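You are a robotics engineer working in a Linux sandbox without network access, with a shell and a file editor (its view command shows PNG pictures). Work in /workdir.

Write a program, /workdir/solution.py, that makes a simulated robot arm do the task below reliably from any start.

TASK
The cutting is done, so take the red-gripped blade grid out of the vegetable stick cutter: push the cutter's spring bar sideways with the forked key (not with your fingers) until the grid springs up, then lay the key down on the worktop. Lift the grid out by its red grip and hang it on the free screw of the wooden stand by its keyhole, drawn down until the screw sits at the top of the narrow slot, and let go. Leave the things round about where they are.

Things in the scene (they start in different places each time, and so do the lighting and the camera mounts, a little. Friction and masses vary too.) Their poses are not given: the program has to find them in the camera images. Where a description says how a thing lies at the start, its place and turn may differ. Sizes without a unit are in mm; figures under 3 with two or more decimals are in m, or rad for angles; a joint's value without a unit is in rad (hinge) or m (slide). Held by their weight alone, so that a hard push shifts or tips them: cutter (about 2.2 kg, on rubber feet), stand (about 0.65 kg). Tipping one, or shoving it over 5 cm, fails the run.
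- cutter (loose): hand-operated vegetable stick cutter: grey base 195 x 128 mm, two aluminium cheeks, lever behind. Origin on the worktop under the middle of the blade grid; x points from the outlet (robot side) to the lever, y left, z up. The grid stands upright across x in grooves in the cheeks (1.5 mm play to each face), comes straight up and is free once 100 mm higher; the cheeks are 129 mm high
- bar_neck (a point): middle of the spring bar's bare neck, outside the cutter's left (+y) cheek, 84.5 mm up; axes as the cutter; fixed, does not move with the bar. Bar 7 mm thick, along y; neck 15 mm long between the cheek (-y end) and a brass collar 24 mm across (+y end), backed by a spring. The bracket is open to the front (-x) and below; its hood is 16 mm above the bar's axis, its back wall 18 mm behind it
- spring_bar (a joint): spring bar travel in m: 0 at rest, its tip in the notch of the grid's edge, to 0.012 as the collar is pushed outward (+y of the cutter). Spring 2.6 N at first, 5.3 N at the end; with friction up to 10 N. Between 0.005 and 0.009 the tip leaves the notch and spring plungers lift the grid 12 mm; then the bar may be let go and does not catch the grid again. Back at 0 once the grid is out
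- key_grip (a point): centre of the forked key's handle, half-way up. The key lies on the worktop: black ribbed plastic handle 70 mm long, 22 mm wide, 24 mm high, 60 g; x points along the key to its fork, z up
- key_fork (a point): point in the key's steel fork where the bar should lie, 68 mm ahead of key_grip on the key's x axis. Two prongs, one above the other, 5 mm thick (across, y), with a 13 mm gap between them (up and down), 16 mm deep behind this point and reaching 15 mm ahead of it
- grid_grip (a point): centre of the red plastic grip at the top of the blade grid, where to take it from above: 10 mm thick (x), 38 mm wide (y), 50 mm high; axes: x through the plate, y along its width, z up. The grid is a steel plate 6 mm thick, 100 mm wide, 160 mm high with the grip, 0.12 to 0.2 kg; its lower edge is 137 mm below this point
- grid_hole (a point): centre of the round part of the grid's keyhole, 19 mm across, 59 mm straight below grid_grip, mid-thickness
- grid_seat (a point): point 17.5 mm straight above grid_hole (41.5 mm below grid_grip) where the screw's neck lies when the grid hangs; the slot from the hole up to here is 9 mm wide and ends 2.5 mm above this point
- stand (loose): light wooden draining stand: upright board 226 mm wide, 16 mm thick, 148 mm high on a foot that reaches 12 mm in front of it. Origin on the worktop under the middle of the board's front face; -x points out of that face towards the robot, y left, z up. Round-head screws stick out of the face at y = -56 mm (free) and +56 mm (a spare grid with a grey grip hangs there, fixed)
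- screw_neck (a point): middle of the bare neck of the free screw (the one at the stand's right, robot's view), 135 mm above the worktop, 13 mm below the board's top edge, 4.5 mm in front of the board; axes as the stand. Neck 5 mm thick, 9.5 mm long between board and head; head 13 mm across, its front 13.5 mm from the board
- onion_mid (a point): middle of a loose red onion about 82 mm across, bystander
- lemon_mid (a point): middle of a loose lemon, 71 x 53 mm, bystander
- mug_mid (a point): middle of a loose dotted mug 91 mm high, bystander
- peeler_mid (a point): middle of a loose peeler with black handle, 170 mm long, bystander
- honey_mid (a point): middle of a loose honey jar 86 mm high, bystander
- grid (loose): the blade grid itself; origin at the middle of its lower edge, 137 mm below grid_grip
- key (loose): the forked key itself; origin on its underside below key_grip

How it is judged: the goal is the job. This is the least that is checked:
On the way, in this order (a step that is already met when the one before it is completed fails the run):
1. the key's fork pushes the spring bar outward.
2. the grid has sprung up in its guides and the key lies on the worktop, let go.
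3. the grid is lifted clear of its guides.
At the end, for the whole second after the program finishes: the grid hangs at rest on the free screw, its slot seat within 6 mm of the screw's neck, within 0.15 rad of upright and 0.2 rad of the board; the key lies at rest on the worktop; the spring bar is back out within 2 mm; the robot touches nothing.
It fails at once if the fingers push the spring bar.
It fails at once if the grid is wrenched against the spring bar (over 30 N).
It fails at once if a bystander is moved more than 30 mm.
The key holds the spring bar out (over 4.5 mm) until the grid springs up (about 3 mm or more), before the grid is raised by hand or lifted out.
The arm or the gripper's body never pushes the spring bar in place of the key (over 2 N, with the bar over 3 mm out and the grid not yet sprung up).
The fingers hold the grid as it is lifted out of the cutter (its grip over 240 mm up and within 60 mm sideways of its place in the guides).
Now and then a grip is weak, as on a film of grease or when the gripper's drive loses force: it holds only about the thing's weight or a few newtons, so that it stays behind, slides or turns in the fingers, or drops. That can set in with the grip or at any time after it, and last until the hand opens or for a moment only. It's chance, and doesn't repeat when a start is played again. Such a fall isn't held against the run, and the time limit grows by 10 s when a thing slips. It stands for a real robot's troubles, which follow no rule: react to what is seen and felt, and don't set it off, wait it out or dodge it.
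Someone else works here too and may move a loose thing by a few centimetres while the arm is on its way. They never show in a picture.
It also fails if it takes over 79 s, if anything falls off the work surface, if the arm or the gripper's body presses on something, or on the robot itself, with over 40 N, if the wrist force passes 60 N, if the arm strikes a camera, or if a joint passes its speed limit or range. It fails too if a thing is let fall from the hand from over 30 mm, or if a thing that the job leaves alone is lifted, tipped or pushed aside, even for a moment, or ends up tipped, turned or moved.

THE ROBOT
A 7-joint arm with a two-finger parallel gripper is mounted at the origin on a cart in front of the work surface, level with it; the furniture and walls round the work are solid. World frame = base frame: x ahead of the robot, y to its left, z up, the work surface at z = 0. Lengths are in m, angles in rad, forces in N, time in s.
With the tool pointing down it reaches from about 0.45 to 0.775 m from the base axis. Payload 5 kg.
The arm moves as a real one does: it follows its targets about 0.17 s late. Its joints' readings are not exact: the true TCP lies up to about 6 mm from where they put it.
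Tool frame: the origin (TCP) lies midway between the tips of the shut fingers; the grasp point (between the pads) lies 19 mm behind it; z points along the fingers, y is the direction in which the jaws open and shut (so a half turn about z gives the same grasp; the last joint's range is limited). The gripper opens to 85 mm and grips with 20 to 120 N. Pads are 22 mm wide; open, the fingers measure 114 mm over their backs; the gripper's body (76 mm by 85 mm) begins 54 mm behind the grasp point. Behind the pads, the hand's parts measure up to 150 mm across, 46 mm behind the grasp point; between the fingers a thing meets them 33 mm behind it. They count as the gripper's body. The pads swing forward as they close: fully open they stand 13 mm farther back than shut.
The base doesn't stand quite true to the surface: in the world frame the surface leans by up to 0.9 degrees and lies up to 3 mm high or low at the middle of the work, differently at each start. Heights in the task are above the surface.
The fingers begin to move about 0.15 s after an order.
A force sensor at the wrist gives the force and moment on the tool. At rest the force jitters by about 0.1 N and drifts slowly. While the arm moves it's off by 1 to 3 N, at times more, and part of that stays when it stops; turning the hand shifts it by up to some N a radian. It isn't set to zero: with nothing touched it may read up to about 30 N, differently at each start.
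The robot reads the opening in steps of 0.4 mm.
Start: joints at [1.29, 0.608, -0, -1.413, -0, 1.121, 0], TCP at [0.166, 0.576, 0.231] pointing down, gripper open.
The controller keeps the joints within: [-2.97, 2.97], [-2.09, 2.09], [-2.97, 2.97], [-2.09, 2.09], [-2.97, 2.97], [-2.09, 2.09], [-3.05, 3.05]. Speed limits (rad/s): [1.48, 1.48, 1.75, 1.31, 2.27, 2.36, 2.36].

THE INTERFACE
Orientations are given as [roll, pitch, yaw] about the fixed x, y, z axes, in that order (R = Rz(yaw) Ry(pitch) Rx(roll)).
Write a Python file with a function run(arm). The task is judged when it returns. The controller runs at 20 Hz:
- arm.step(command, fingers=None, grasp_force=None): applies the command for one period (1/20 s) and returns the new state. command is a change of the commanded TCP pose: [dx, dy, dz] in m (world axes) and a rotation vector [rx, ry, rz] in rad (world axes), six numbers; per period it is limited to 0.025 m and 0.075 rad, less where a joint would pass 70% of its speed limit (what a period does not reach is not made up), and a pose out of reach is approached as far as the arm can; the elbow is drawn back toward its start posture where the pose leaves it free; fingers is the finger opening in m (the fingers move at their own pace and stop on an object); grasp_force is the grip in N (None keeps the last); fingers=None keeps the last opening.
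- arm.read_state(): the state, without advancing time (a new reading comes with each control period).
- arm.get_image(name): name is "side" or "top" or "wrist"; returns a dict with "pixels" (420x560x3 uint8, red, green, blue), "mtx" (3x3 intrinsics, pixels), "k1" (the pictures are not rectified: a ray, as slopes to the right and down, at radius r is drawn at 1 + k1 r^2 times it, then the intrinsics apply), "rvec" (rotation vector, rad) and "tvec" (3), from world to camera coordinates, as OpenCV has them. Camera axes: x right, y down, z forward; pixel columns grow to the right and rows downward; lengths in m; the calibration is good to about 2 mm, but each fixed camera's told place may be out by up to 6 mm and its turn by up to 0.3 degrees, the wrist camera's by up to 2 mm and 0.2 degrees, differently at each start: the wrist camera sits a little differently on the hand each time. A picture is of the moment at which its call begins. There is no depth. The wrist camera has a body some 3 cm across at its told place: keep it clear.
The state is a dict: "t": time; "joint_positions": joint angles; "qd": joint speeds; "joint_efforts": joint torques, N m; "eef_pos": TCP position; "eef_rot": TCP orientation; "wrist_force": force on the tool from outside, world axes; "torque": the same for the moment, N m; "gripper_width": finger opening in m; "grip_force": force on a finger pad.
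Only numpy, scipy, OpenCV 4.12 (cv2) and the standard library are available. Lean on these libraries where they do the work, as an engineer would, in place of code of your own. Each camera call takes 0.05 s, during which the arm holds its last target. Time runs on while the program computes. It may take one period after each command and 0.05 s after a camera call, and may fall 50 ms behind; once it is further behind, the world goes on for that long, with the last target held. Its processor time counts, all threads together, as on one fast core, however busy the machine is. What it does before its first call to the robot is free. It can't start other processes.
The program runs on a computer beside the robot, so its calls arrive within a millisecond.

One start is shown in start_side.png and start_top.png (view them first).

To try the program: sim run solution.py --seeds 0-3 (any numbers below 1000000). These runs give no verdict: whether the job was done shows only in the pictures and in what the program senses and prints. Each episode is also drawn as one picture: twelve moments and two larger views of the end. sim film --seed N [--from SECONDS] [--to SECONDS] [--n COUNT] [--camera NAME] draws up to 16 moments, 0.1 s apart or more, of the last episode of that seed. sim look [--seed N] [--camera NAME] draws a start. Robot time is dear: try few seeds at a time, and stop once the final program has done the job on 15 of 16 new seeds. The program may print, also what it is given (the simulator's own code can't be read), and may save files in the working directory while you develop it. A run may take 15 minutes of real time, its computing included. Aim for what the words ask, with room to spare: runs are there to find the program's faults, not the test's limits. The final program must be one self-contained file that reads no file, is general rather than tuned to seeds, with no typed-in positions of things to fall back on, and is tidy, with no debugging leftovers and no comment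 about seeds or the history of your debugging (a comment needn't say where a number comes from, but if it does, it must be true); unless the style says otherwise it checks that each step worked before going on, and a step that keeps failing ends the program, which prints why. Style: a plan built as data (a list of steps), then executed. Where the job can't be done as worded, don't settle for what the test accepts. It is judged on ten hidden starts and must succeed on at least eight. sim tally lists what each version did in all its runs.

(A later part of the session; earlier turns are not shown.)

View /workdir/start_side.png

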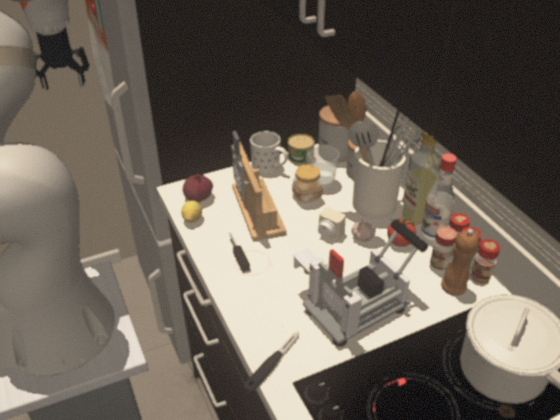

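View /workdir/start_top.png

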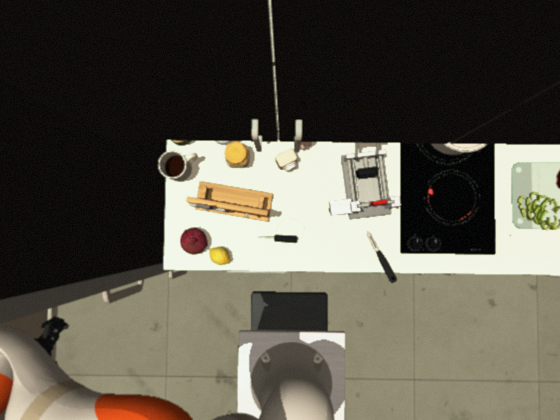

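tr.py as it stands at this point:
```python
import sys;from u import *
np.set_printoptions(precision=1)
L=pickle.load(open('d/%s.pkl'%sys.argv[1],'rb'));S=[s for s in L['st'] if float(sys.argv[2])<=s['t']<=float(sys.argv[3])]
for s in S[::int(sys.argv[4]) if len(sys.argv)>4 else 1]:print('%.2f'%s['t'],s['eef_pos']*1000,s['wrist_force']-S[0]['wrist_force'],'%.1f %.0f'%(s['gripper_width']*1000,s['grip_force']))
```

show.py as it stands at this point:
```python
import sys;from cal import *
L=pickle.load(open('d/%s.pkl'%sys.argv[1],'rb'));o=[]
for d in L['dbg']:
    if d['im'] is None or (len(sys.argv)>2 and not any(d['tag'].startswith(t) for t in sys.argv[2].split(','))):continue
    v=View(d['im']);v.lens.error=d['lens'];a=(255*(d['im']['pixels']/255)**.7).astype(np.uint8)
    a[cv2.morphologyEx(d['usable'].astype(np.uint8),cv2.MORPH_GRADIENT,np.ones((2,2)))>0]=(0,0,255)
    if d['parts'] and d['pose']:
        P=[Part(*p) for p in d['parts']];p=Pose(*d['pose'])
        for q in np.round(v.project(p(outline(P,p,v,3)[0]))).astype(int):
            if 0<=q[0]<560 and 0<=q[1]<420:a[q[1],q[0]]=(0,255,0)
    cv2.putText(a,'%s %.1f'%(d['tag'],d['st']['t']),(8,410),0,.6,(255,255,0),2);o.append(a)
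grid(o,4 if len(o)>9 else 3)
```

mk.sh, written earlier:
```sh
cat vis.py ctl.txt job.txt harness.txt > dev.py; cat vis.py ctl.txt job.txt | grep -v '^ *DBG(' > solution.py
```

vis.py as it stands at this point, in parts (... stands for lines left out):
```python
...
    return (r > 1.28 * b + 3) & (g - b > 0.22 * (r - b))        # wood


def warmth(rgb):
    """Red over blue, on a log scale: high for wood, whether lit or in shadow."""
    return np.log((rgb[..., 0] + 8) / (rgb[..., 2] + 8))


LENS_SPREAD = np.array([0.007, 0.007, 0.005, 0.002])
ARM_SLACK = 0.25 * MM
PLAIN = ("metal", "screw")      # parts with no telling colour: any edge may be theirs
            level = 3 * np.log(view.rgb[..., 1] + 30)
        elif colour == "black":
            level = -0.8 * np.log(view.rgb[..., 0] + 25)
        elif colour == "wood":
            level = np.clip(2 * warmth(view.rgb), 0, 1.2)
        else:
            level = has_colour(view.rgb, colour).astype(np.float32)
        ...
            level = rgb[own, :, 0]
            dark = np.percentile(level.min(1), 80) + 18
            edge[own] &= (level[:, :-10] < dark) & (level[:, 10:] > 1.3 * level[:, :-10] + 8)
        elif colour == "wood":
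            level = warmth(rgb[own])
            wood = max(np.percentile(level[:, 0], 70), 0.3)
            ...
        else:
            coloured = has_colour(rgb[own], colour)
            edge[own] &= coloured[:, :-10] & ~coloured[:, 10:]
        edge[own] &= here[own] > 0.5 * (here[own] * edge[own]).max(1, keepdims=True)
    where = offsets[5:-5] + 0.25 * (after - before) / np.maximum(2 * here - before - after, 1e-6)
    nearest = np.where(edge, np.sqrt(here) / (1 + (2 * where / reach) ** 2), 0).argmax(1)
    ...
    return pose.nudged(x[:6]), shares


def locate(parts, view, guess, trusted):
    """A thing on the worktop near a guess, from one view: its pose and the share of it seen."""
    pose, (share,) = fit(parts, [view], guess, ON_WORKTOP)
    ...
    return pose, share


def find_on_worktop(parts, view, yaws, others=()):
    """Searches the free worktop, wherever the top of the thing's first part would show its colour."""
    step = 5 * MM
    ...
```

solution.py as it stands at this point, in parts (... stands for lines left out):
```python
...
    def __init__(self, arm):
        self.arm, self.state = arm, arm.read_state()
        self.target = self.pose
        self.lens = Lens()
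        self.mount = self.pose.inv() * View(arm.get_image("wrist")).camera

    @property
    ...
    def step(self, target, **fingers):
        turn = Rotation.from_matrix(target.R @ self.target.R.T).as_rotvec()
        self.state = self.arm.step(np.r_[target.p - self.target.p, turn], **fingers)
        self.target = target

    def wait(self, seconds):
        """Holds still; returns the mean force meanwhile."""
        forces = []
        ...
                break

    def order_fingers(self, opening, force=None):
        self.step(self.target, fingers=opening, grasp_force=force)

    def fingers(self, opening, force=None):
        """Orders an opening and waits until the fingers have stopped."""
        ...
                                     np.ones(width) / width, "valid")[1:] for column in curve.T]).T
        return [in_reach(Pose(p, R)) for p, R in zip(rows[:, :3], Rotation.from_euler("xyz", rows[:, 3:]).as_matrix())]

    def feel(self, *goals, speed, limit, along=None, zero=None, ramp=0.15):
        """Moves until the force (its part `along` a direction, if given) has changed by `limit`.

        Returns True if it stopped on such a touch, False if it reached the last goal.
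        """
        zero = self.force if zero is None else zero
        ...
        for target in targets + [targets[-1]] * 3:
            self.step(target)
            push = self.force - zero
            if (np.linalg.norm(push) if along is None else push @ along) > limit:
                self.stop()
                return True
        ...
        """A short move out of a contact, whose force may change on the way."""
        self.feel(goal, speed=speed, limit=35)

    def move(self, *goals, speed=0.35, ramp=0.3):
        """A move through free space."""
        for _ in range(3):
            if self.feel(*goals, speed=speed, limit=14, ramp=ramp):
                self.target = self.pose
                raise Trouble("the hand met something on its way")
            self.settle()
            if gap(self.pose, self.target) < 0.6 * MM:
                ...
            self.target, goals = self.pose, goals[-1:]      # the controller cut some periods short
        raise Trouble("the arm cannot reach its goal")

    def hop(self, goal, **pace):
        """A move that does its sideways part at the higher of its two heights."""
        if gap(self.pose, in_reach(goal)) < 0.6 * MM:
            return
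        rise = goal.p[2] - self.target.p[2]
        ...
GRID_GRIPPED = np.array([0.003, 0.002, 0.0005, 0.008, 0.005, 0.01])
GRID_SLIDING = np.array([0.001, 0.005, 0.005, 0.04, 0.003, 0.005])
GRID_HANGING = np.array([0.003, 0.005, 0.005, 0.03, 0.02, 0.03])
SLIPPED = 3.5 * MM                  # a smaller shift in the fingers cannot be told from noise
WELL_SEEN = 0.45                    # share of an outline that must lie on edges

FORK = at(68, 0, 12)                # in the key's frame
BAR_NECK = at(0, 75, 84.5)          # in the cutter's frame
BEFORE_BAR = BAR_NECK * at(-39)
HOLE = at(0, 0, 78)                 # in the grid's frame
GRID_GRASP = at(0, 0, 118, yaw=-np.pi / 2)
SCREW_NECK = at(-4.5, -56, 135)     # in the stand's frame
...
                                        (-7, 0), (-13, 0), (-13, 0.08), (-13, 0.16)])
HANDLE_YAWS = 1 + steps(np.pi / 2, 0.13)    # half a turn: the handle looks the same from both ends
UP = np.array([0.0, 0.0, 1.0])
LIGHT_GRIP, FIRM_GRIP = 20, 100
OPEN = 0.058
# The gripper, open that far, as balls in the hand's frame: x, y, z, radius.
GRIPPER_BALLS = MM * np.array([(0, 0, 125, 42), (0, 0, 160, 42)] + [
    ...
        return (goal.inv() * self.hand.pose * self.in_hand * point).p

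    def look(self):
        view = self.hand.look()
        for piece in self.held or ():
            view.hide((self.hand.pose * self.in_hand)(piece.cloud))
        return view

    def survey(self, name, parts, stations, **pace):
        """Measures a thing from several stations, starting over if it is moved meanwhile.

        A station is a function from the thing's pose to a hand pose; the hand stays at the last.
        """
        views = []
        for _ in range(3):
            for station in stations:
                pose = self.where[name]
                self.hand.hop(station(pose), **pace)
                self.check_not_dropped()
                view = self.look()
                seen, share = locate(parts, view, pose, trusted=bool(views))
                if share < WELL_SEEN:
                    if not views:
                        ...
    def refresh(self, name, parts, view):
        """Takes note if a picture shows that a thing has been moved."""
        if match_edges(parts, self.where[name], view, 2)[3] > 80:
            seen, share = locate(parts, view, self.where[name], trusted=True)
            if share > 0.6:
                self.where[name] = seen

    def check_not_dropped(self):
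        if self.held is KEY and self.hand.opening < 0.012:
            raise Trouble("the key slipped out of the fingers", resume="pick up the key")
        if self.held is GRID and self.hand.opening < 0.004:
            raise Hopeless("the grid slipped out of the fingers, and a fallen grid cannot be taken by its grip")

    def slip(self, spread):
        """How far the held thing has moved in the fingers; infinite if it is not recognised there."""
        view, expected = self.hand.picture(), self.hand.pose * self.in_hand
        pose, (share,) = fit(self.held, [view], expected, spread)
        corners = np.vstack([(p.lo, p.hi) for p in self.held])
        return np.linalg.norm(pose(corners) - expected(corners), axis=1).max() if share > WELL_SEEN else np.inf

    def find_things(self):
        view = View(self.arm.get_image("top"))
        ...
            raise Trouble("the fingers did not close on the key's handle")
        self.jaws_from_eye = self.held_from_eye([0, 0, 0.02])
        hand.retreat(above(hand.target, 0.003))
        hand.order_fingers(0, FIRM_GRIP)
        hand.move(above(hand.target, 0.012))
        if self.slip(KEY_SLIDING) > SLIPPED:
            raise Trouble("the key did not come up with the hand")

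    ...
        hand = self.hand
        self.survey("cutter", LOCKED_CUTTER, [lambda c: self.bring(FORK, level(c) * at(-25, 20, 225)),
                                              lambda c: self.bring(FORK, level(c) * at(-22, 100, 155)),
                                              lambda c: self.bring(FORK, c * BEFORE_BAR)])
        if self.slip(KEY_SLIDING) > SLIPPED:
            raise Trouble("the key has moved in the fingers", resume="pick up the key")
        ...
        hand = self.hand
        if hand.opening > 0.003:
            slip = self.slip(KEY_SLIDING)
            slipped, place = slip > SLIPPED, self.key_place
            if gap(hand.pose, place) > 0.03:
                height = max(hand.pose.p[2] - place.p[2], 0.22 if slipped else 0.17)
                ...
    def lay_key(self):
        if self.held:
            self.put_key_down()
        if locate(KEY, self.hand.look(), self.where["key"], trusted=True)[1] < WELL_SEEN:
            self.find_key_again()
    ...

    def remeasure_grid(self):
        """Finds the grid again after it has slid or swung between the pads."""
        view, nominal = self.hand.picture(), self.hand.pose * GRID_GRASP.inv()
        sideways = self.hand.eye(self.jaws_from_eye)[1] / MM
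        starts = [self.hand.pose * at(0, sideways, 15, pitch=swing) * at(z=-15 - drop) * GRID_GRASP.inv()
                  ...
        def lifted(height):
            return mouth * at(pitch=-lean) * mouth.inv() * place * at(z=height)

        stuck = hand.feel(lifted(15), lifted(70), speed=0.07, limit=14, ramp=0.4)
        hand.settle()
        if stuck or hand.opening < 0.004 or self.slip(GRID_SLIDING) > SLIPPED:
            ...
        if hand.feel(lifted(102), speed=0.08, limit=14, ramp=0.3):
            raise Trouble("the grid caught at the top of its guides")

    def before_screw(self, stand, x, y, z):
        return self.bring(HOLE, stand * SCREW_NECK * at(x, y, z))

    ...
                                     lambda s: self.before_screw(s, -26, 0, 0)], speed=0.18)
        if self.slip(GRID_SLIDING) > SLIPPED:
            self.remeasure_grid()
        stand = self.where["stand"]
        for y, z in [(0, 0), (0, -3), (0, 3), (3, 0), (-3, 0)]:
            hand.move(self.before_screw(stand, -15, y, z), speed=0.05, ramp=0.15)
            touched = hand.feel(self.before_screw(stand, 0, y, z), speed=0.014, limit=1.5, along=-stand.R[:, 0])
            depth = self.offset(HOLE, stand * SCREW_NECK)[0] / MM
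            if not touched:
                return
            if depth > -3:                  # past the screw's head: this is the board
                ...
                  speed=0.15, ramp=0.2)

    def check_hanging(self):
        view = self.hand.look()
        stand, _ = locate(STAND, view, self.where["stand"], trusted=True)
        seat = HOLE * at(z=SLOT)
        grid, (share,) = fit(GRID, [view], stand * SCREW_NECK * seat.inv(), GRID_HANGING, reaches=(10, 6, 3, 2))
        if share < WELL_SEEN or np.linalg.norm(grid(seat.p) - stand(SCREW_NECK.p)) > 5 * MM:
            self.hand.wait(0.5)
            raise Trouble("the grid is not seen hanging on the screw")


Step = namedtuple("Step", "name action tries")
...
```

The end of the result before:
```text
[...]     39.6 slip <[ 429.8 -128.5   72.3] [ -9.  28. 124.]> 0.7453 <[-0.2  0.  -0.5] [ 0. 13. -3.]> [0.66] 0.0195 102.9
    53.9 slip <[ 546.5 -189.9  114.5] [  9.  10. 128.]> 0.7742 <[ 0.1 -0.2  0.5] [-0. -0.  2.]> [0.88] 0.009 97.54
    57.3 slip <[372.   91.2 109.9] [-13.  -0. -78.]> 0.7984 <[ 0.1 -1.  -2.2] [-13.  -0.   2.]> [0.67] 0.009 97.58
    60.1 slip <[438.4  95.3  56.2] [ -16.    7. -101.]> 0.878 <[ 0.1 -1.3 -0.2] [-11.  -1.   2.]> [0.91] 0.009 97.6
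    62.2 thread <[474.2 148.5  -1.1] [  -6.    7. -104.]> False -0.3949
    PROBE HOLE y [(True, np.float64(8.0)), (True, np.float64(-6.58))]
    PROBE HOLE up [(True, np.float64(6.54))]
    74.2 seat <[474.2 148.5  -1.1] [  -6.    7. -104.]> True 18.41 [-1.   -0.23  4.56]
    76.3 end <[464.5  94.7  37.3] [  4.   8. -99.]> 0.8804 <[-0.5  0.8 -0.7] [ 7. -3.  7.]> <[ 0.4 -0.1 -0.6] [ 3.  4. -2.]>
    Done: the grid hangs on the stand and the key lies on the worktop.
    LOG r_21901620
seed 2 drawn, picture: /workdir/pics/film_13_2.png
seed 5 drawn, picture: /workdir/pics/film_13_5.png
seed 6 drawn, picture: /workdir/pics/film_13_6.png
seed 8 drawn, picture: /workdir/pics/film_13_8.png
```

```bash
cd /workdir; awk '/^seed 2/,/17.2/' out.txt | head -22; python3 tr.py r_21899814 7.8 12 3; awk '/^seed 5/,/LOG/' out.txt | sed -n 28,42p;  python3 tr.py r_21901421 34.5 38.5 3; python3 show.py r_21899814 key1,keyheld,side,gridheld,slip,stand1,end
```

View /workdir/pics/a.png

```text
seed 2: ran (66.65 s, 1.75 s of it while the program computed)
  peaks (forces smoothed over 0.04 s; joint_speed as a share of its limit): {'wrist_N': 7.58, 'joint_speed': 0.59}; upsets: ['key was moved 19 mm at 5.2 s']
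  printed:
    0.2 top cutter <[ 568.5 -205.     0. ] [   0.    0. -134.]>
    0.5 top stand <[522. 155.   0.] [   0.    0. -140.]>
    0.6 top key <[446.5  63.5   0. ] [   0.    0. 1520.]>
    3.6 way <[440.7  59.3  -1.5] [  -0.   -0. 1462.]> 1
    3.8 refresh stand <[518.1 150.4  -0.7] [   7.   -0. -154.]> 0.8927
    4.5 key1 <[440.6  59.3  -1.7] [  -0.   -0. 1461.]> 0.9706
    6.2 key1 <[456.6  48.2  -1.1] [   3.   -2. 1463.]> 0.9391
    7.7 key1 <[457.1  50.6  -1.9] [   3.   -2. 1463.]> 0.9571
    7.7 key <[456.1  47.    0.3] [   3.   -2. 1464.]> [0.95 0.97] [-9.91 -1.17  0.49 -0.02]
    9.2 key1 <[455.7  46.8  -0.4] [   4.   -2. 1463.]> 0.9746
    9.2 key <[455.5  46.4   0.1] [   4.   -2. 1465.]> [0.94 0.99 0.98] [-12.69  -1.79  -0.69  -0.18]
    9.3 grasp <[ 8.  13.4  5.9] [-80.   0.   0.]> -0.002895
    10.9 keyheld <[442.7  48.5   1. ] [ -77.   -2. 1457.]> 0.7059 <[-7.3  0.1 -5.1] [-0. -0. -7.]> 0.02175 20.87
    12.0 slip <[442.5  47.8  14.3] [ -77.    8. 1455.]> 0.7778 <[-0.7  0.2 -1.6] [-0. 11. -2.]> [0.63] 0.0195 101
    14.7 cutter1 <[ 556.5 -209.7   -3.4] [   5.   13. -188.]> 0.8467
    15.9 cutter1 <[ 556.3 -210.    -3.5] [   0.   12. -194.]> 0.7168
    15.9 cutter <[ 557.4 -210.2   -3.6] [   3.   11. -186.]> [0.86 0.64] [-9.63  0.11 -3.2  -0.39]
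    17.0 cutter1 <[ 557.7 -210.9   -3.9] [   3.    8. -181.]> 0.7759
    17.1 cutter <[ 557.5 -211.4   -3.4] [  -1.   10. -180.]> [0.84 0.63 0.74] [-9.99  3.42 -4.88 -0.44]
7.81 [405.3  38.7 213.9] [0. 0. 0.] 58.1 0
7.96 [408.7  40.2 213.1] [-1.1 -0.7  0.9] 58.1 0
8.11 [421.9  46.2 206.2] [ 1.3 -0.1  3.9] 58.1 0
8.26 [436.7  53.1 182.1] [0.8 0.8 1.5] 58.1 0
8.41 [443.2  56.2 140.1] [1.2 0.2 0.6] 58.1 0
8.56 [444.4  56.7  93.5] [ 0.9  0.1 -2.2] 58.1 0
8.71 [443.9  56.4  60.9] [ 0.3 -0.1 -2.9] 58.1 0
8.86 [443.5  56.3  49.2] [-0.8 -0.   0. ] 58.1 0
9.01 [443.5  56.3  46.7] [-0.6  0.3  0.5] 58.1 0
9.16 [443.6  56.4  46.3] [-0.4  0.   0.3] 58.1 0
9.43 [443.6  56.3  45.7] [-0.1  0.5  1.1] 58.1 0
9.58 [443.4  56.1  42.2] [-0.4 -0.2  0.9] 58.1 0
9.73 [443.2  55.9  34.5] [ 0.3 -0.5  0.2] 58.1 0
9.88 [443.1  55.8  25. ] [-0.2  0.1 -0.1] 58.1 0
10.03 [443.1  55.8  15.5] [-0.4  0.8  0.6] 58.1 0
10.18 [443.   55.8   9. ] [-0.3 -0.3 -0.3] 58.1 0
10.33 [443.   55.8   6.6] [ 0.2 -0.   0. ] 58.1 0
10.48 [443.1  55.8   6.2] [ 0.2 -0.  -0.1] 52.1 0
10.63 [443.1  55.8   6.1] [ 0.4 -0.1  0.1] 29.6 0
10.78 [443.2  55.8   6.2] [-0.7 -0.2  6.7] 21.8 21
10.98 [443.1  55.8   6.2] [-0.1  0.   2.1] 21.8 20
11.13 [443.1  55.8   7.6] [ 0.2  0.2 -0.3] 21.8 19
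11.28 [443.1  55.8   8.8] [ 0.   0.2 -0.1] 19.5 101
11.43 [443.   55.8  10.2] [ 0.4  0.3 -0.6] 19.5 101
11.58 [443.1  55.8  15. ] [ 0.5  0.  -1.4] 19.5 101
11.73 [443.1  55.8  19.5] [ 0.4  0.3 -0. ] 19.5 101
11.88 [443.1  55.8  20.8] [ 0.5 -0.1 -0.3] 19.5 101
    27.4 lay <[-0.   0.   0.1] [ 0.  0. -0.]>
    32.8 cutter1 <[ 557.3 -145.8   -3.9] [ 28.  10. -92.]> 0.8074
    33.9 cutter1 <[ 557.2 -145.5   -4.3] [ 30.  14. -96.]> 0.7661
    33.9 cutter <[ 558.8 -150.1   -4.8] [ 18.   8. -96.]> [0.78 0.77] [ 5.47  5.52 -6.63 -1.08]
    35.0 cutter1 <[ 558.6 -149.6   -5.2] [ 19.   9. -97.]> 0.8857
    35.0 cutter <[ 558.6 -150.2   -5.1] [ 17.   8. -95.]> [0.8  0.77 0.87] [ 6.85  5.81 -7.94 -1.16]
    36.1 gridheld <[ 558.6 -151.4   40. ] [ 17.   9. -93.]> 0.8514 <[  0.3  -1.6 -39.9] [  -1.    0. 1573.]> 0.009 97.45
    'lift the grid out' failed, trying again: the grid slid in the fingers
    40.1 cutter1 <[ 558.8 -149.8   -5.1] [ 19.  -0. -93.]> 0.8358
    41.2 cutter1 <[ 558.7 -149.9   -5.5] [ 18.  -0. -95.]> 0.8475
    41.2 cutter <[ 558.3 -152.5   -5.6] [ 11.   0. -95.]> [0.85 0.83] [13.53  6.29 -7.3  -1.34]
    42.2 cutter1 <[ 558.3 -151.7   -5.8] [ 13.   2. -98.]> 0.8089
    42.3 cutter <[ 558.1 -151.6   -5.8] [ 13.   2. -94.]> [0.84 0.84 0.77] [12.27  7.19 -8.42 -1.34]
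    43.3 gridheld <[ 557.9 -152.5   39.3] [ 12.   2. -91.]> 0.9324 <[  0.3  -1.8 -40. ] [  -1.    0. 1574.]> 0.009 97.29
    45.1 slip <[ 557.5 -153.7  108.9] [  7.  -7. -89.]> 0.9268 <[-0.4 -0.4 -0.3] [-5.  2.  2.]> [0.93] 0.009 97.6
34.54 [ 560.5 -153.   165.1] [0. 0. 0.] 58.1 0
34.69 [ 560.9 -153.2  159.5] [ 0.  -0.5  1.1] 58.1 0
34.84 [ 561.  -153.3  158.4] [-0.2 -0.5  1.2] 58.1 0
35.09 [ 561.  -153.3  158.1] [-0.3 -0.4  1.4] 58.1 0
35.24 [ 561.  -153.3  158. ] [-0.2 -0.5  1.3] 58.1 0
35.39 [ 561.  -153.3  157.9] [-0.2 -0.4  1.3] 58.1 0
35.54 [ 561.  -153.3  157.9] [-0.1 -0.4  1.2] 52.1 0
35.69 [ 561.  -153.3  157.9] [-0.3 -0.4  1.2] 29.6 0
35.84 [ 561.  -153.3  157.9] [-0.7 -0.1  1.5] 9.0 97
35.99 [ 561.  -153.3  157.9] [-0.2 -0.5  1.5] 9.0 97
36.19 [ 561.  -153.3  157.9] [ 0.2 -0.5  0.7] 10.1 4
36.34 [ 560.9 -153.3  159.6] [ 0.  -0.3  0.8] 10.1 4
36.49 [ 560.6 -153.3  164.4] [-0.1 -0.3  0.3] 10.1 4
36.64 [ 560.2 -153.5  172.6] [-0.8 -0.6  0.9] 10.1 3
36.79 [ 560.1 -153.6  182.3] [-0.6 -1.2  0.8] 9.8 4
36.94 [ 560.  -153.7  192.2] [ 0.2 -0.9  0.9] 9.8 4
37.09 [ 559.9 -153.9  202.2] [ 0.1 -0.3  0.6] 3.8 0
37.24 [ 559.8 -154.1  212.2] [-0.8 -0.7  2.1] 0.0 0
37.39 [ 559.8 -154.2  220.5] [-0.2 -1.   1.4] 0.0 0
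37.54 [ 559.8 -154.4  225.6] [ 0.3 -0.8  1.8] 0.0 0
37.69 [ 559.8 -154.4  227.4] [-0.2 -0.6  1.2] 0.0 0
37.84 [ 559.7 -154.4  227.8] [ 0.  -0.6  1. ] 0.0 0
37.99 [ 559.7 -154.4  227.8] [ 0.1 -0.5  1. ] 0.0 0
38.14 [ 559.7 -154.4  227.9] [ 0.1 -0.5  1. ] 20.6 0
38.29 [ 559.8 -154.4  227.9] [ 0.1 -0.6  1.1] 43.1 0
38.44 [ 559.7 -154.4  227.9] [ 0.  -0.5  1. ] 58.1 0
```

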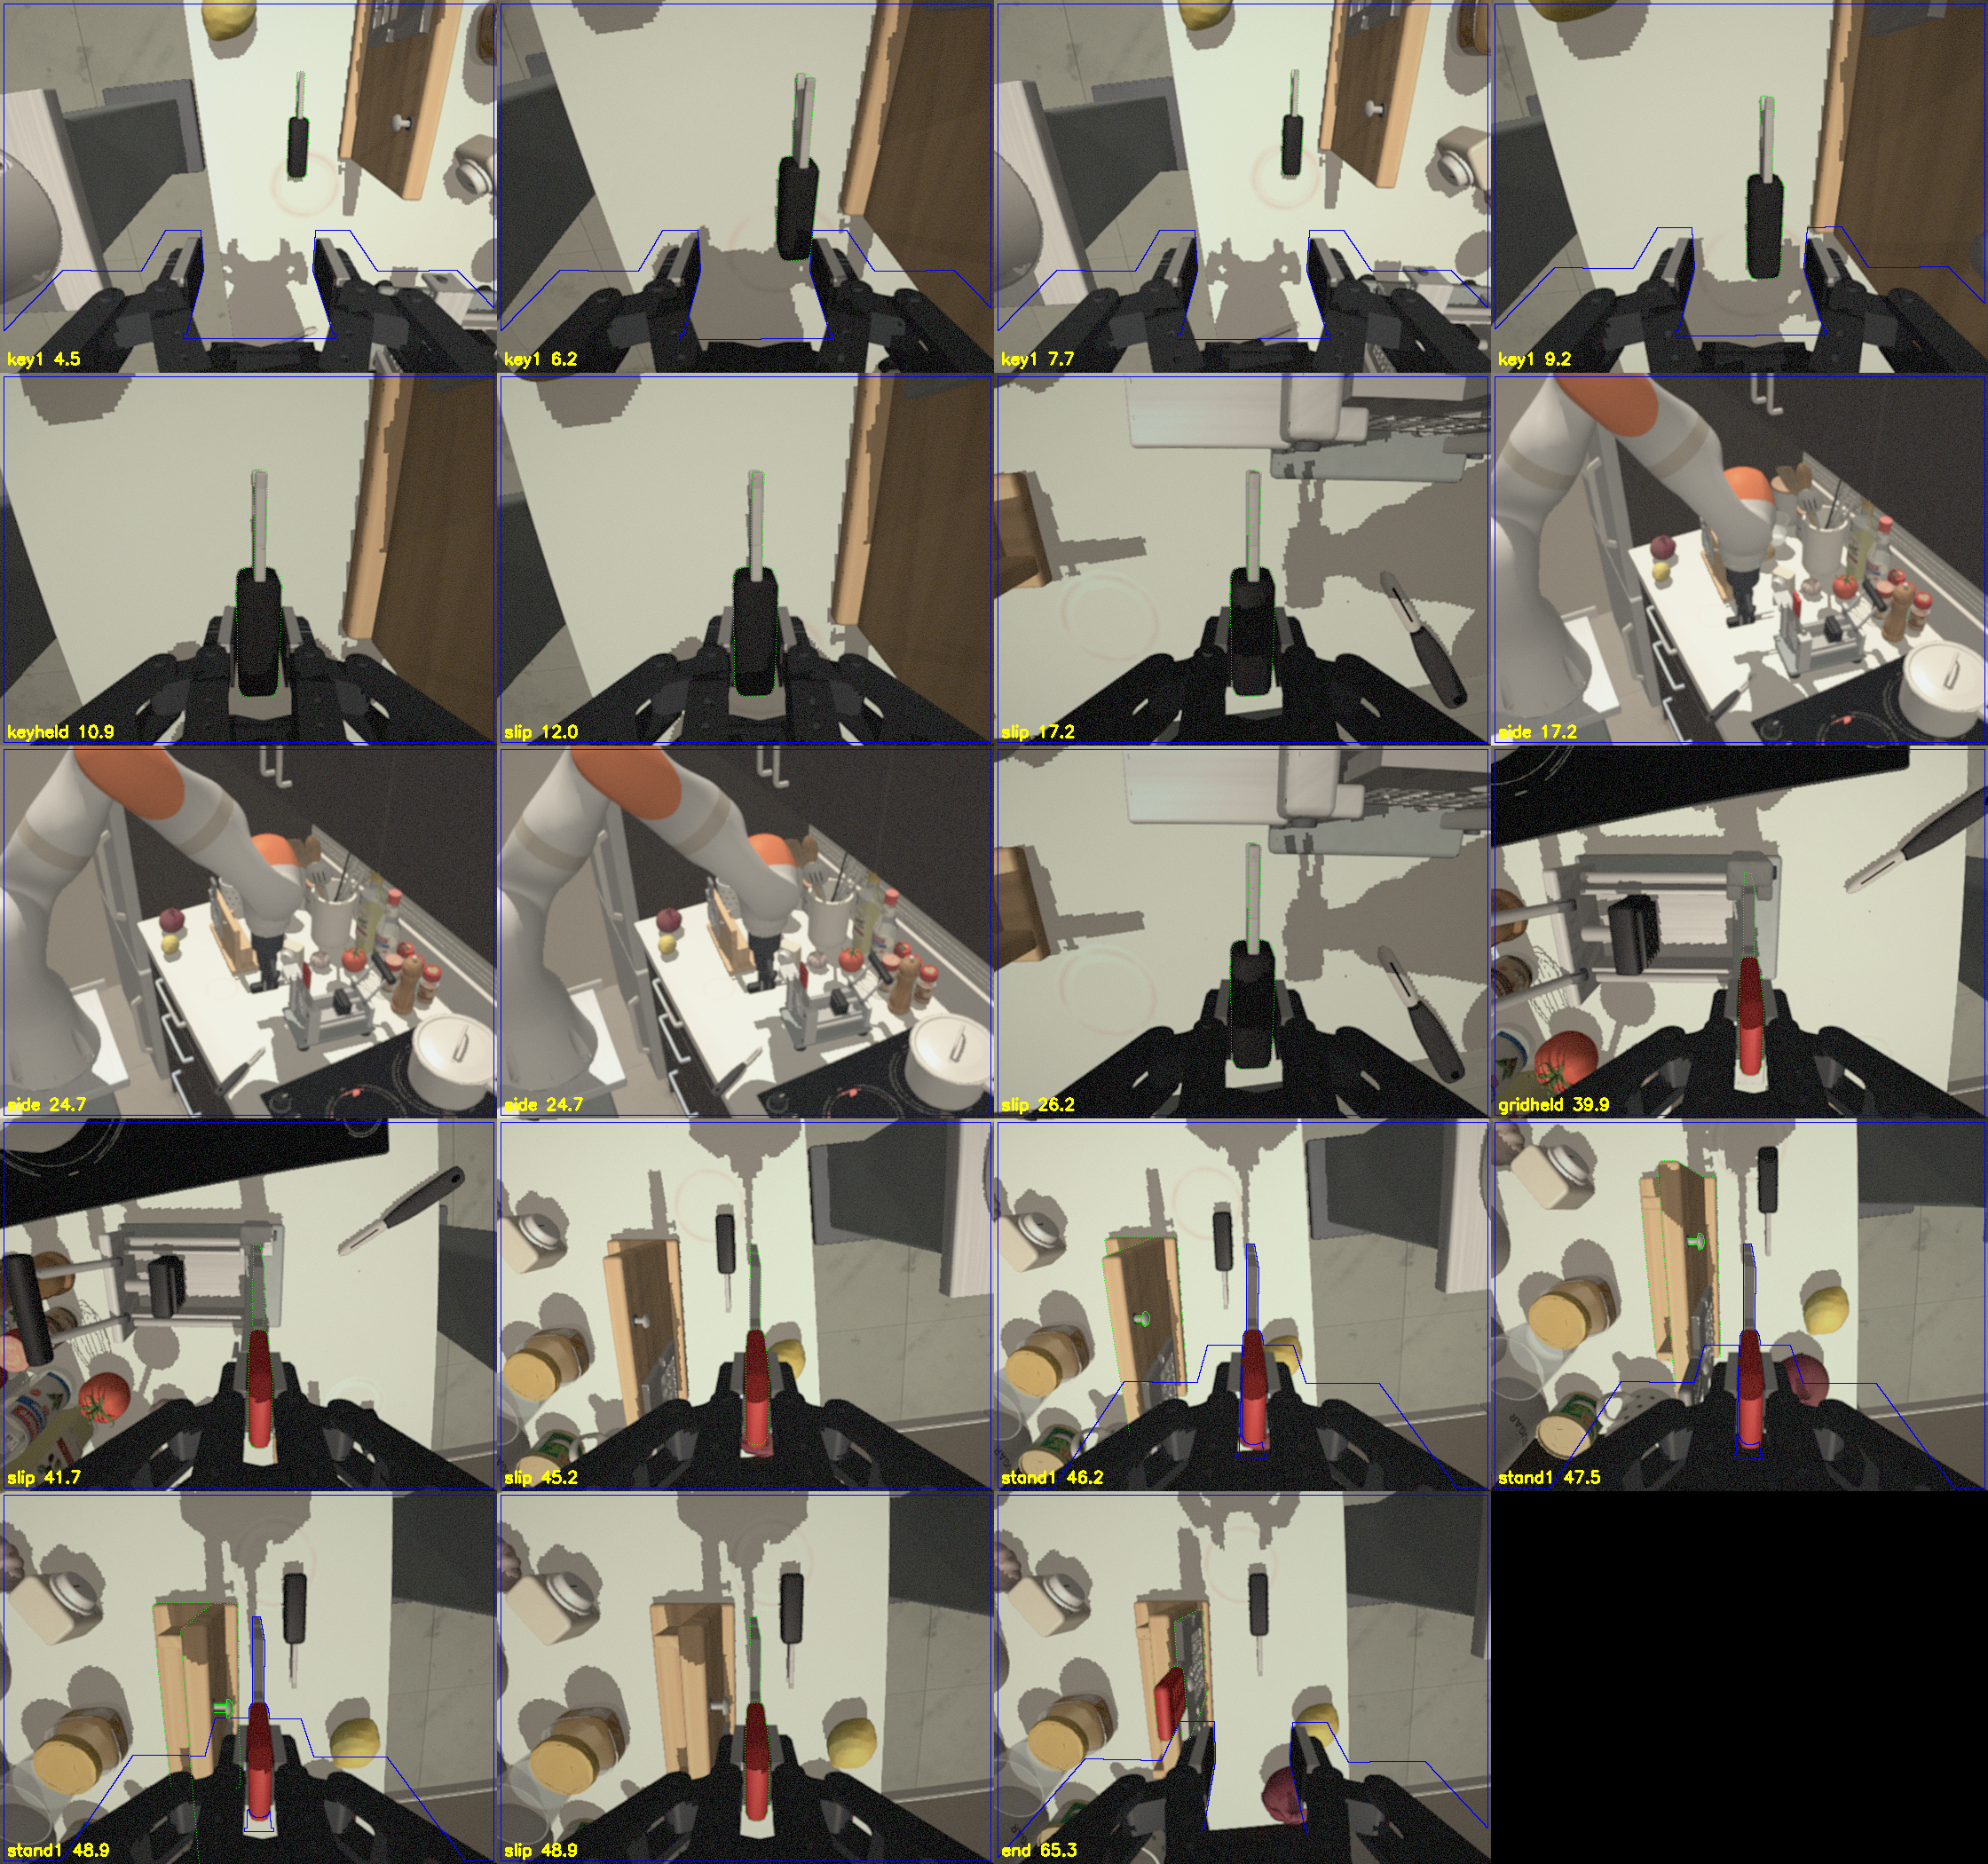

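```bash
cd /workdir; cat > weak.py <<'E'
import sys,pickle
for n in sys.argv[1:]:
    S=pickle.load(open('d/%s.pkl'%n,'rb'))['st'];w=[s for s in S if 0.2<s['grip_force']<14 and .003<s['gripper_width']]
    if len(w)>3:print(n,len(w),[(round(s['t'],1),round(s['grip_force'],1)) for s in w[::max(1,len(w)//10)]])
E
python3 weak.py $(ls d | grep r_ | sed s/.pkl//)
python3 - <<'E'
def rep(s,a,b):
    assert a in s,a
    return s.replace(a,b)
s=open('vis.py').read()
a=s.index("def warmth");b=s.index("LENS_SPREAD =")
s=s[:a]+'''def tint(rgb, colour):
    """How red or how wood-like a colour is, on a log scale that light and shadow change little."""
    return np.log((rgb[..., 0] + 8) / (rgb[..., 1 if colour == "red" else 2] + 8))


'''+s[b:]
s=rep(s,"warmth(view.rgb)","tint(view.rgb, colour)")
a=s.index('        elif colour == "wood":\n            level = warmth');b=s.index("        edge[own] &= here[own] > 0.5")
s=s[:a]+'''        else:
            level = tint(rgb[own], colour)
            usual = max(np.percentile(level[:, :len(offsets) // 2].max(1), 70), 0.6 if colour == "red" else 0.3)
            edge[own] &= (level[:, :-10] > 0.55 * usual) & (level[:, :-10] - level[:, 10:] > 0.25 * usual)
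            if colour == "wood":        # wood in front of wood shows no edge
                usable[own] &= edge[own].any(1) | (level.min(1) < 0.55 * usual)
'''+s[b:]
a=s.index("def locate");b=s.index("def find_on_worktop")
s=s[:a]+'''def best_fit(parts, view, starts, spread, **options):
    """The best single-view fit from several starts: the pose and the share of the outline seen."""
    pose, (share,) = max((fit(parts, [view], start, spread, **options) for start in starts), key=lambda f: f[1])
    return pose, share


def locate(parts, view, guess):
    """A thing on the worktop that is at the guess or has been moved a few centimetres from it."""
    return best_fit(parts, view, [guess, search_near(parts, view, guess, 0.055, 0.3)], ON_WORKTOP)


def which_way_key(view, handle):
    """The key, given its handle: the fork may be at either end."""
    return best_fit(KEY, view, [handle, handle * at(yaw=np.pi)], ON_WORKTOP)


'''+s[b:]
open('vis.py','w').write(s)

s=open('ctl.txt').read()
s=rep(s,"        self.lens = Lens()\n","        self.firm = False           # a firm grip has been ordered and has had time to build up\n        self.weakened = False       # its force has been felt to fall since\n        self.lens = Lens()\n")
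s=rep(s,"        self.target = target\n","        self.target = target\n        self.weakened |= self.firm and self.state[\"grip_force\"] < 0.3 * FIRM_GRIP\n")
s=rep(s,"        self.step(self.target, fingers=opening, grasp_force=force)\n",'''        self.firm = self.weakened = False
        self.step(self.target, fingers=opening, grasp_force=force)
''')
s=rep(s,"    def path(",'''    def grip_firmly(self):
        self.fingers(0, FIRM_GRIP)
        self.firm = True

    def path(''')
s=rep(s,"zero=None, ramp=0.15):","zero=None, ramp=0.15, mind_grip=False):")
s=rep(s,"        Returns True if it stopped on such a touch, False if it reached the last goal.","        With `mind_grip` it also stops when the grip weakens. Returns True if it stopped early.")
s=rep(s,"push @ along) > limit:","push @ along) > limit or (mind_grip and self.weakened):")
s=rep(s,"speed=0.35, ramp=0.3):","speed=0.35, ramp=0.3, mind_grip=False):");s=rep(s,"limit=14, ramp=ramp):","limit=14, ramp=ramp, mind_grip=mind_grip):")
s=rep(s,'                raise Trouble("the hand met','                if mind_grip and self.weakened:\n                    return\n                raise Trouble("the hand met')
s=rep(s,"RATE = 20\n","RATE = 20\nLIGHT_GRIP, FIRM_GRIP = 20, 100\n")
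s=rep(s,"def hop(self, goal, **pace):","def hop(self, goal, near_enough=0.6 * MM, **pace):");s=rep(s,"in_reach(goal)) < 0.6 * MM","in_reach(goal)) < near_enough")
open('ctl.txt','w').write(s)

s=open('job.txt').read()
s=rep(s,"LIGHT_GRIP, FIRM_GRIP = 20, 100\n","")
s=s.replace(", trusted=True","").replace(", trusted=bool(views)","")
s=rep(s,"self.hand.hop(station(pose), **pace)\n                self.check_not_dropped()","self.hand.hop(station(pose), 0.6 * MM if station is stations[-1] else 15 * MM, **pace)\n                self.check_grip()")
s=s.replace("check_not_dropped","check_grip")
s=rep(s,'''self.held is KEY and self.hand.opening < 0.012:
            raise Trouble("the key slipped out of the fingers"''','''self.held is KEY and (self.hand.weakened or self.hand.opening < 0.012):
            raise Trouble("the grip on the key gave way"''')
s=rep(s,"SLIPPED = 3.5 * MM                  # a smaller shift in the fingers cannot be told from noise\n","")
s=rep(s,'"""How far the held thing has moved in the fingers; infinite if it is not recognised there."""','"""How far the held thing has moved in the fingers: 0 if within the noise, infinite if it is lost."""')
s=rep(s,"        return np.linalg.norm(pose(corners) - expected(corners), axis=1).max() if share > WELL_SEEN else np.inf\n","""        moved = np.linalg.norm(pose(corners) - expected(corners), axis=1).max() if share > WELL_SEEN else np.inf
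        return moved if moved > (2 * MM if self.hand.weakened else 6 * MM) else 0.0
""")
s=s.replace(") > SLIPPED",")")
s=rep(s,"FORK = at(68, 0, 12)                # in the key's frame","# Fork and keyhole are where touch finds them against the fitted outlines, under 1 mm from their drawn places.\nFORK = at(68, 0, 11.2)              # in the key's frame")
s=rep(s,"HOLE = at(0, 0, 78)                 #","HOLE = at(0, -0.6, 78.7)            #")
s=rep(s,"""        hand.order_fingers(0, FIRM_GRIP)
        hand.move(above(hand.target, 0.012))
        if self.slip(KEY_SLIDING):""","""        hand.grip_firmly()
        hand.move(above(hand.target, 0.012))
        if hand.weakened or self.slip(KEY_SLIDING):""")
s=rep(s,"c * BEFORE_BAR)])","c * BEFORE_BAR)], mind_grip=True)")
a=s.index("            slipped, place =");b=s.index("            DBG('lay'")
s=s[:a]+'''            place = self.key_place
            if gap(above(hand.pose, place.p[2] - hand.pose.p[2]), place) > 0.01:
                hand.hop(above(place, max(hand.pose.p[2] - place.p[2], 0.22 if slip else 0.17)))
                self.refresh("stand", STAND, self.look())
                shifted = [in_reach(Pose(place.p + [x, y, 0], place.R)) for x in steps(0.02, 0.01) for y in steps(0.04, 0.02)]
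                place = max(shifted, key=lambda p: min(self.clearance(p), 0.008) - 0.05 * gap(p, self.key_place))
            margin = min(slip + 0.003, 0.07)
            if hand.pose.p[2] > place.p[2] + margin:
                hand.hop(above(place, margin), speed=0.25)
            hand.order_fingers(0, LIGHT_GRIP)
            if slip:        # the light grip lets a tilted key turn flat on the worktop
                hand.feel(above(place, 0.003), speed=0.025, limit=8, along=UP)
            else:
                hand.feel(place, speed=0.006, limit=2, along=UP)
            self.where["key"] = level(place * self.in_hand)
'''+s[b:]
a=s.index("        view, nominal =");b=s.index("        DBG('remeasure'")
s=s[:a]+'''        view, sideways = self.hand.picture(), self.hand.eye(self.jaws_from_eye)[1] / MM
        starts = [self.hand.pose * at(0, sideways, 15, pitch=swing) * at(z=-15 - drop) * GRID_GRASP.inv()
                  for drop in range(0, 41, 8) for swing in steps(0.24, 0.12)]
        pose, _ = best_fit(GRID, view, starts, GRID_SLIDING, reaches=(12, 6, 2))
        self.note_held(GRID, fit(GRID, [view], pose, GRID_SLIDING)[0])
'''+s[b:]
a=s.index("        stuck = hand.feel(lifted");b=s.index("    def before_screw")
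s=s[:a]+'''        for heights in [(15, 70), (102,)]:      # a check while it is still in its guides, and one just above them
            stopped = hand.feel(*map(lifted, heights), speed=0.075, limit=14, ramp=0.3, mind_grip=True)
            hand.settle()
            slid = hand.weakened or hand.opening < 0.004 or self.slip(GRID_SLIDING)
            if stopped or slid:
                self.set_grid_back()
                raise Trouble("the grip on the grid gave way" if slid else "the grid sticks", resume="grip the grid")

    def set_grid_back(self):
        """Lowers the grid in its guides and lets go, for a fresh grip."""
        hand = self.hand
        if hand.opening > 0.004:
            self.remeasure_grid()
            height = self.offset(at(), self.where["cutter"])[2] - GRID_SPRUNG
            height = np.clip(height, 0, max(hand.target.p[2] - self.grid_place.p[2], 0))
            hand.feel(hand.target * at(z=-height / MM), speed=0.04, limit=8, along=UP)
        self.held = None
        hand.fingers(OPEN)

'''+s[b:]
s=rep(s,'''        if self.slip(GRID_SLIDING):
            self.remeasure_grid()
        stand = self.where["stand"]
        for y, z in [(0, 0), (0, -3), (0, 3), (3, 0), (-3, 0)]:
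''','''        stand = self.where["stand"]
        for y, z in [(0, 0), (0, 3.5), (0, -3.5), (3, 0), (-3, 0)]:
            self.check_grip()
            if self.slip(GRID_SLIDING):
                self.remeasure_grid()
''')
s=rep(s,'''        view = self.hand.look()
        stand, _ = locate''','''        view = self.hand.look()
        for _ in range(8):          # until it has stopped swinging
            self.hand.wait(0.15)
            earlier, view = view, self.hand.look()
            change = cv2.blur(tint(view.rgb, "red") - tint(earlier.rgb, "red"), (3, 3)) * view.usable
            DBG('swing', None, None, None, (np.abs(change) > 0.3).sum())
            if (np.abs(change) > 0.3).sum() < 30:
                break
        stand, _ = locate''')
open('job.txt','w').write(s)
E
sh mk.sh; cat > sum.sh <<'E'
grep -E "^seed.*(ran|:)|peaks|seat|thread|grasp|fail|Giving|Done|LOG|pushed|Error|remeasure|again|swing| end" out.txt | sed 's/(forces.*limit)//'; python3 weak.py $(grep LOG out.txt | awk '{print $2}')
E
sim run dev.py --seeds 8,11,17,21,23,25 > out.txt; sh sum.sh
```

```text
r_21865576 5 [(10.5, 4.7), (28.8, 4.4), (38.4, 4.7), (47.9, 4.5), (57.4, 4.5)]
r_21901421 20 [(7.2, 0.8), (36.2, 4.3), (36.3, 4.2), (36.4, 4.2), (36.5, 3.9), (36.6, 3.3), (36.7, 2.9), (36.8, 4.1), (36.9, 4.1), (37.0, 4.1)]
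r_21903684 18 [(53.2, 6.4), (53.2, 4.3), (53.3, 4.1), (53.3, 4.1), (53.4, 4.0), (53.4, 4.0), (53.5, 3.8), (53.5, 3.5), (53.6, 3.2), (53.6, 2.9), (53.7, 2.6), (53.7, 3.8), (53.8, 4.0), (53.8, 4.0), (53.9, 4.0), (53.9, 4.0), (54.0, 4.0), (54.0, 4.0)]
seed 8: ran (51.13 s, 2.17 s of it while the program computed)
  peaks : {'wrist_N': 10.24, 'joint_speed': 0.59}; upsets: ['key was moved 16 mm at 4.3 s']
    8.2 grasp <[-10.   13.4   5.9] [-80.   0.   0.]> 0.01183
    19.8 pushed 15.5 [8.37 8.37] [ 0.04 -4.45  0.62]
    44.8 thread <[474.2 148.5  -1.1] [  -6.    8. -105.]> False -0.4065
    47.3 seat <[474.2 148.5  -1.1] [  -6.    8. -105.]> True 17.59 [-0.32  0.02  2.97]
    49.6 swing 0
    49.8 end <[464.3  93.4  37.8] [-14.   7. -97.]> 0.9022 <[-0.7  0.   0.5] [-9. -4. 10.]> <[ 0.5  0.2 -0.6] [ 1.  3. -3.]>
    Done: the grid hangs on the stand and the key lies on the worktop.
    LOG r_21918868
seed 11: ran (49.01 s, 2.21 s of it while the program computed)
  peaks : {'wrist_N': 5.13, 'joint_speed': 0.58}
    5.4 grasp <[8. 0. 5.] [0. 0. 0.]> 0.02764
    17.5 pushed 15.5 [10.23  9.37] [-1.28 -4.95 -0.36]
    42.7 thread <[490.5 190.2  -6.2] [-7.  0. -2.]> False -0.3891
    45.1 seat <[490.5 190.2  -6.2] [-7.  0. -2.]> True 16.95 [-0.3  -0.29  3.21]
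    47.5 swing 0
    47.7 end <[485.5 132.9  34.2] [-27.  -0.  -1.]> 0.9032 <[-1.3  0.4  1.4] [-25.  -6.  -0.]> <[ 0.1 -0.   0.1] [5. 5. 2.]>
    Done: the grid hangs on the stand and the key lies on the worktop.
    LOG r_21918861
seed 17: ran (47.62 s, 2.27 s of it while the program computed)
  peaks : {'wrist_N': 5.3, 'joint_speed': 0.59}
    5.2 grasp <[8. 0. 5.] [0. 0. 0.]> 0.01417
    17.1 pushed 15.5 [9.63 8.95] [-0.58 -4.83 -0.33]
    41.4 thread <[517.7  54.6  -0.3] [ 0.  2. 36.]> False -0.4052
    43.9 seat <[517.7  54.6  -0.3] [ 0.  2. 36.]> True 17.28 [-0.31 -0.38  3.34]
    46.2 swing 0
    46.3 end <[515.3  -1.4  38.4] [-1.  1. 39.]> 0.9231 <[-0.9  0.7 -0.2] [-6. -6.  0.]> <[ 0.  -0.5  0.3] [4. 6. 2.]>
    Done: the grid hangs on the stand and the key lies on the worktop.
    LOG r_21917605
seed 21: ran (48.62 s, 1.97 s of it while the program computed)
  peaks : {'wrist_N': 5.33, 'joint_speed': 0.61}
    5.0 grasp <[ 8. 13.  5.] [0. 0. 0.]> 0.01592
    17.2 pushed 15.5 [6.67 9.57] [-1.04 -4.63  0.18]
    42.2 thread <[511.8 158.8   0.6] [-6. 12. 60.]> False -0.3893
    44.9 seat <[511.8 158.8   0.6] [-6. 12. 60.]> True 18.28 [ 0.06 -0.52  2.47]
    47.2 swing 4
    47.3 end <[512.3 103.2  40. ] [-9.  6. 64.]> 0.9468 <[-0.8  0.1 -0.3] [ -5. -12.   3.]> <[0.7 0.1 0.6] [2. 6. 0.]>
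    Done: the grid hangs on the stand and the key lies on the worktop.
    LOG r_21917531
seed 23: ran (56.88 s, 2.48 s of it while the program computed)
  peaks : {'wrist_N': 6.03, 'joint_speed': 0.59}; upsets: ['key was moved 27 mm at 2.8 s']
    6.3 grasp <[16.  13.9  7.5] [-160.   69.  -11.]> 0.01697
    'pick up the key' failed, trying again: the fingers did not close on the key's handle
    13.9 grasp <[ 8.  13.   5.8] [-0. 70. -0.]> 0.01364
    25.9 pushed 15.5 [10.43  7.47] [-1.39 -4.51 -0.18]
    50.7 thread <[522.4 142.    1.2] [ -8.  -0. -67.]> False -0.4069
    53.1 seat <[522.4 142.    1.2] [ -8.  -0. -67.]> True 16.95 [-0.85  0.19  4.19]
    55.4 swing 0
    55.6 end <[514.5  86.4  41.6] [-15.  -5. -66.]> 0.9222 <[-1.1  1.4  1.7] [-19. -10.  -3.]> <[ 0. -0.  0.] [12.  5.  4.]>
    Done: the grid hangs on the stand and the key lies on the worktop.
    LOG r_21924132
seed 25: ran (48.13 s, 2.33 s of it while the program computed)
  peaks : {'wrist_N': 7.48, 'joint_speed': 0.59}
    5.4 grasp <[ 8.  13.   6.5] [  0. 140.  -0.]> 0.01139
    17.1 pushed 15.5 [10.56  4.48] [-0.53 -5.04 -0.65]
    41.7 thread <[510.8 159.3  -1.1] [ -3.  11. 162.]> False -0.395
    44.3 seat <[510.8 159.3  -1.1] [ -3.  11. 162.]> True 17.74 [-0.28 -0.32  5.06]
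    46.7 swing 0
    46.8 end <[516.4 102.2  38.5] [-21.  10. 163.]> 0.9579 <[-0.3  0.4  0.2] [-19.  -4.   0.]> <[ 0.1 -0.4  0.4] [2. 3. 1.]>
    Done: the grid hangs on the stand and the key lies on the worktop.
    LOG r_21923537
seed 8 drawn, picture: /workdir/pics/film_19_8.png
seed 11 drawn, picture: /workdir/pics/film_19_11.png
seed 17 drawn, picture: /workdir/pics/film_19_17.png
seed 21 drawn, picture: /workdir/pics/film_19_21.png
seed 23 drawn, picture: /workdir/pics/film_19_23.png
seed 25 drawn, picture: /workdir/pics/film_19_25.png
```

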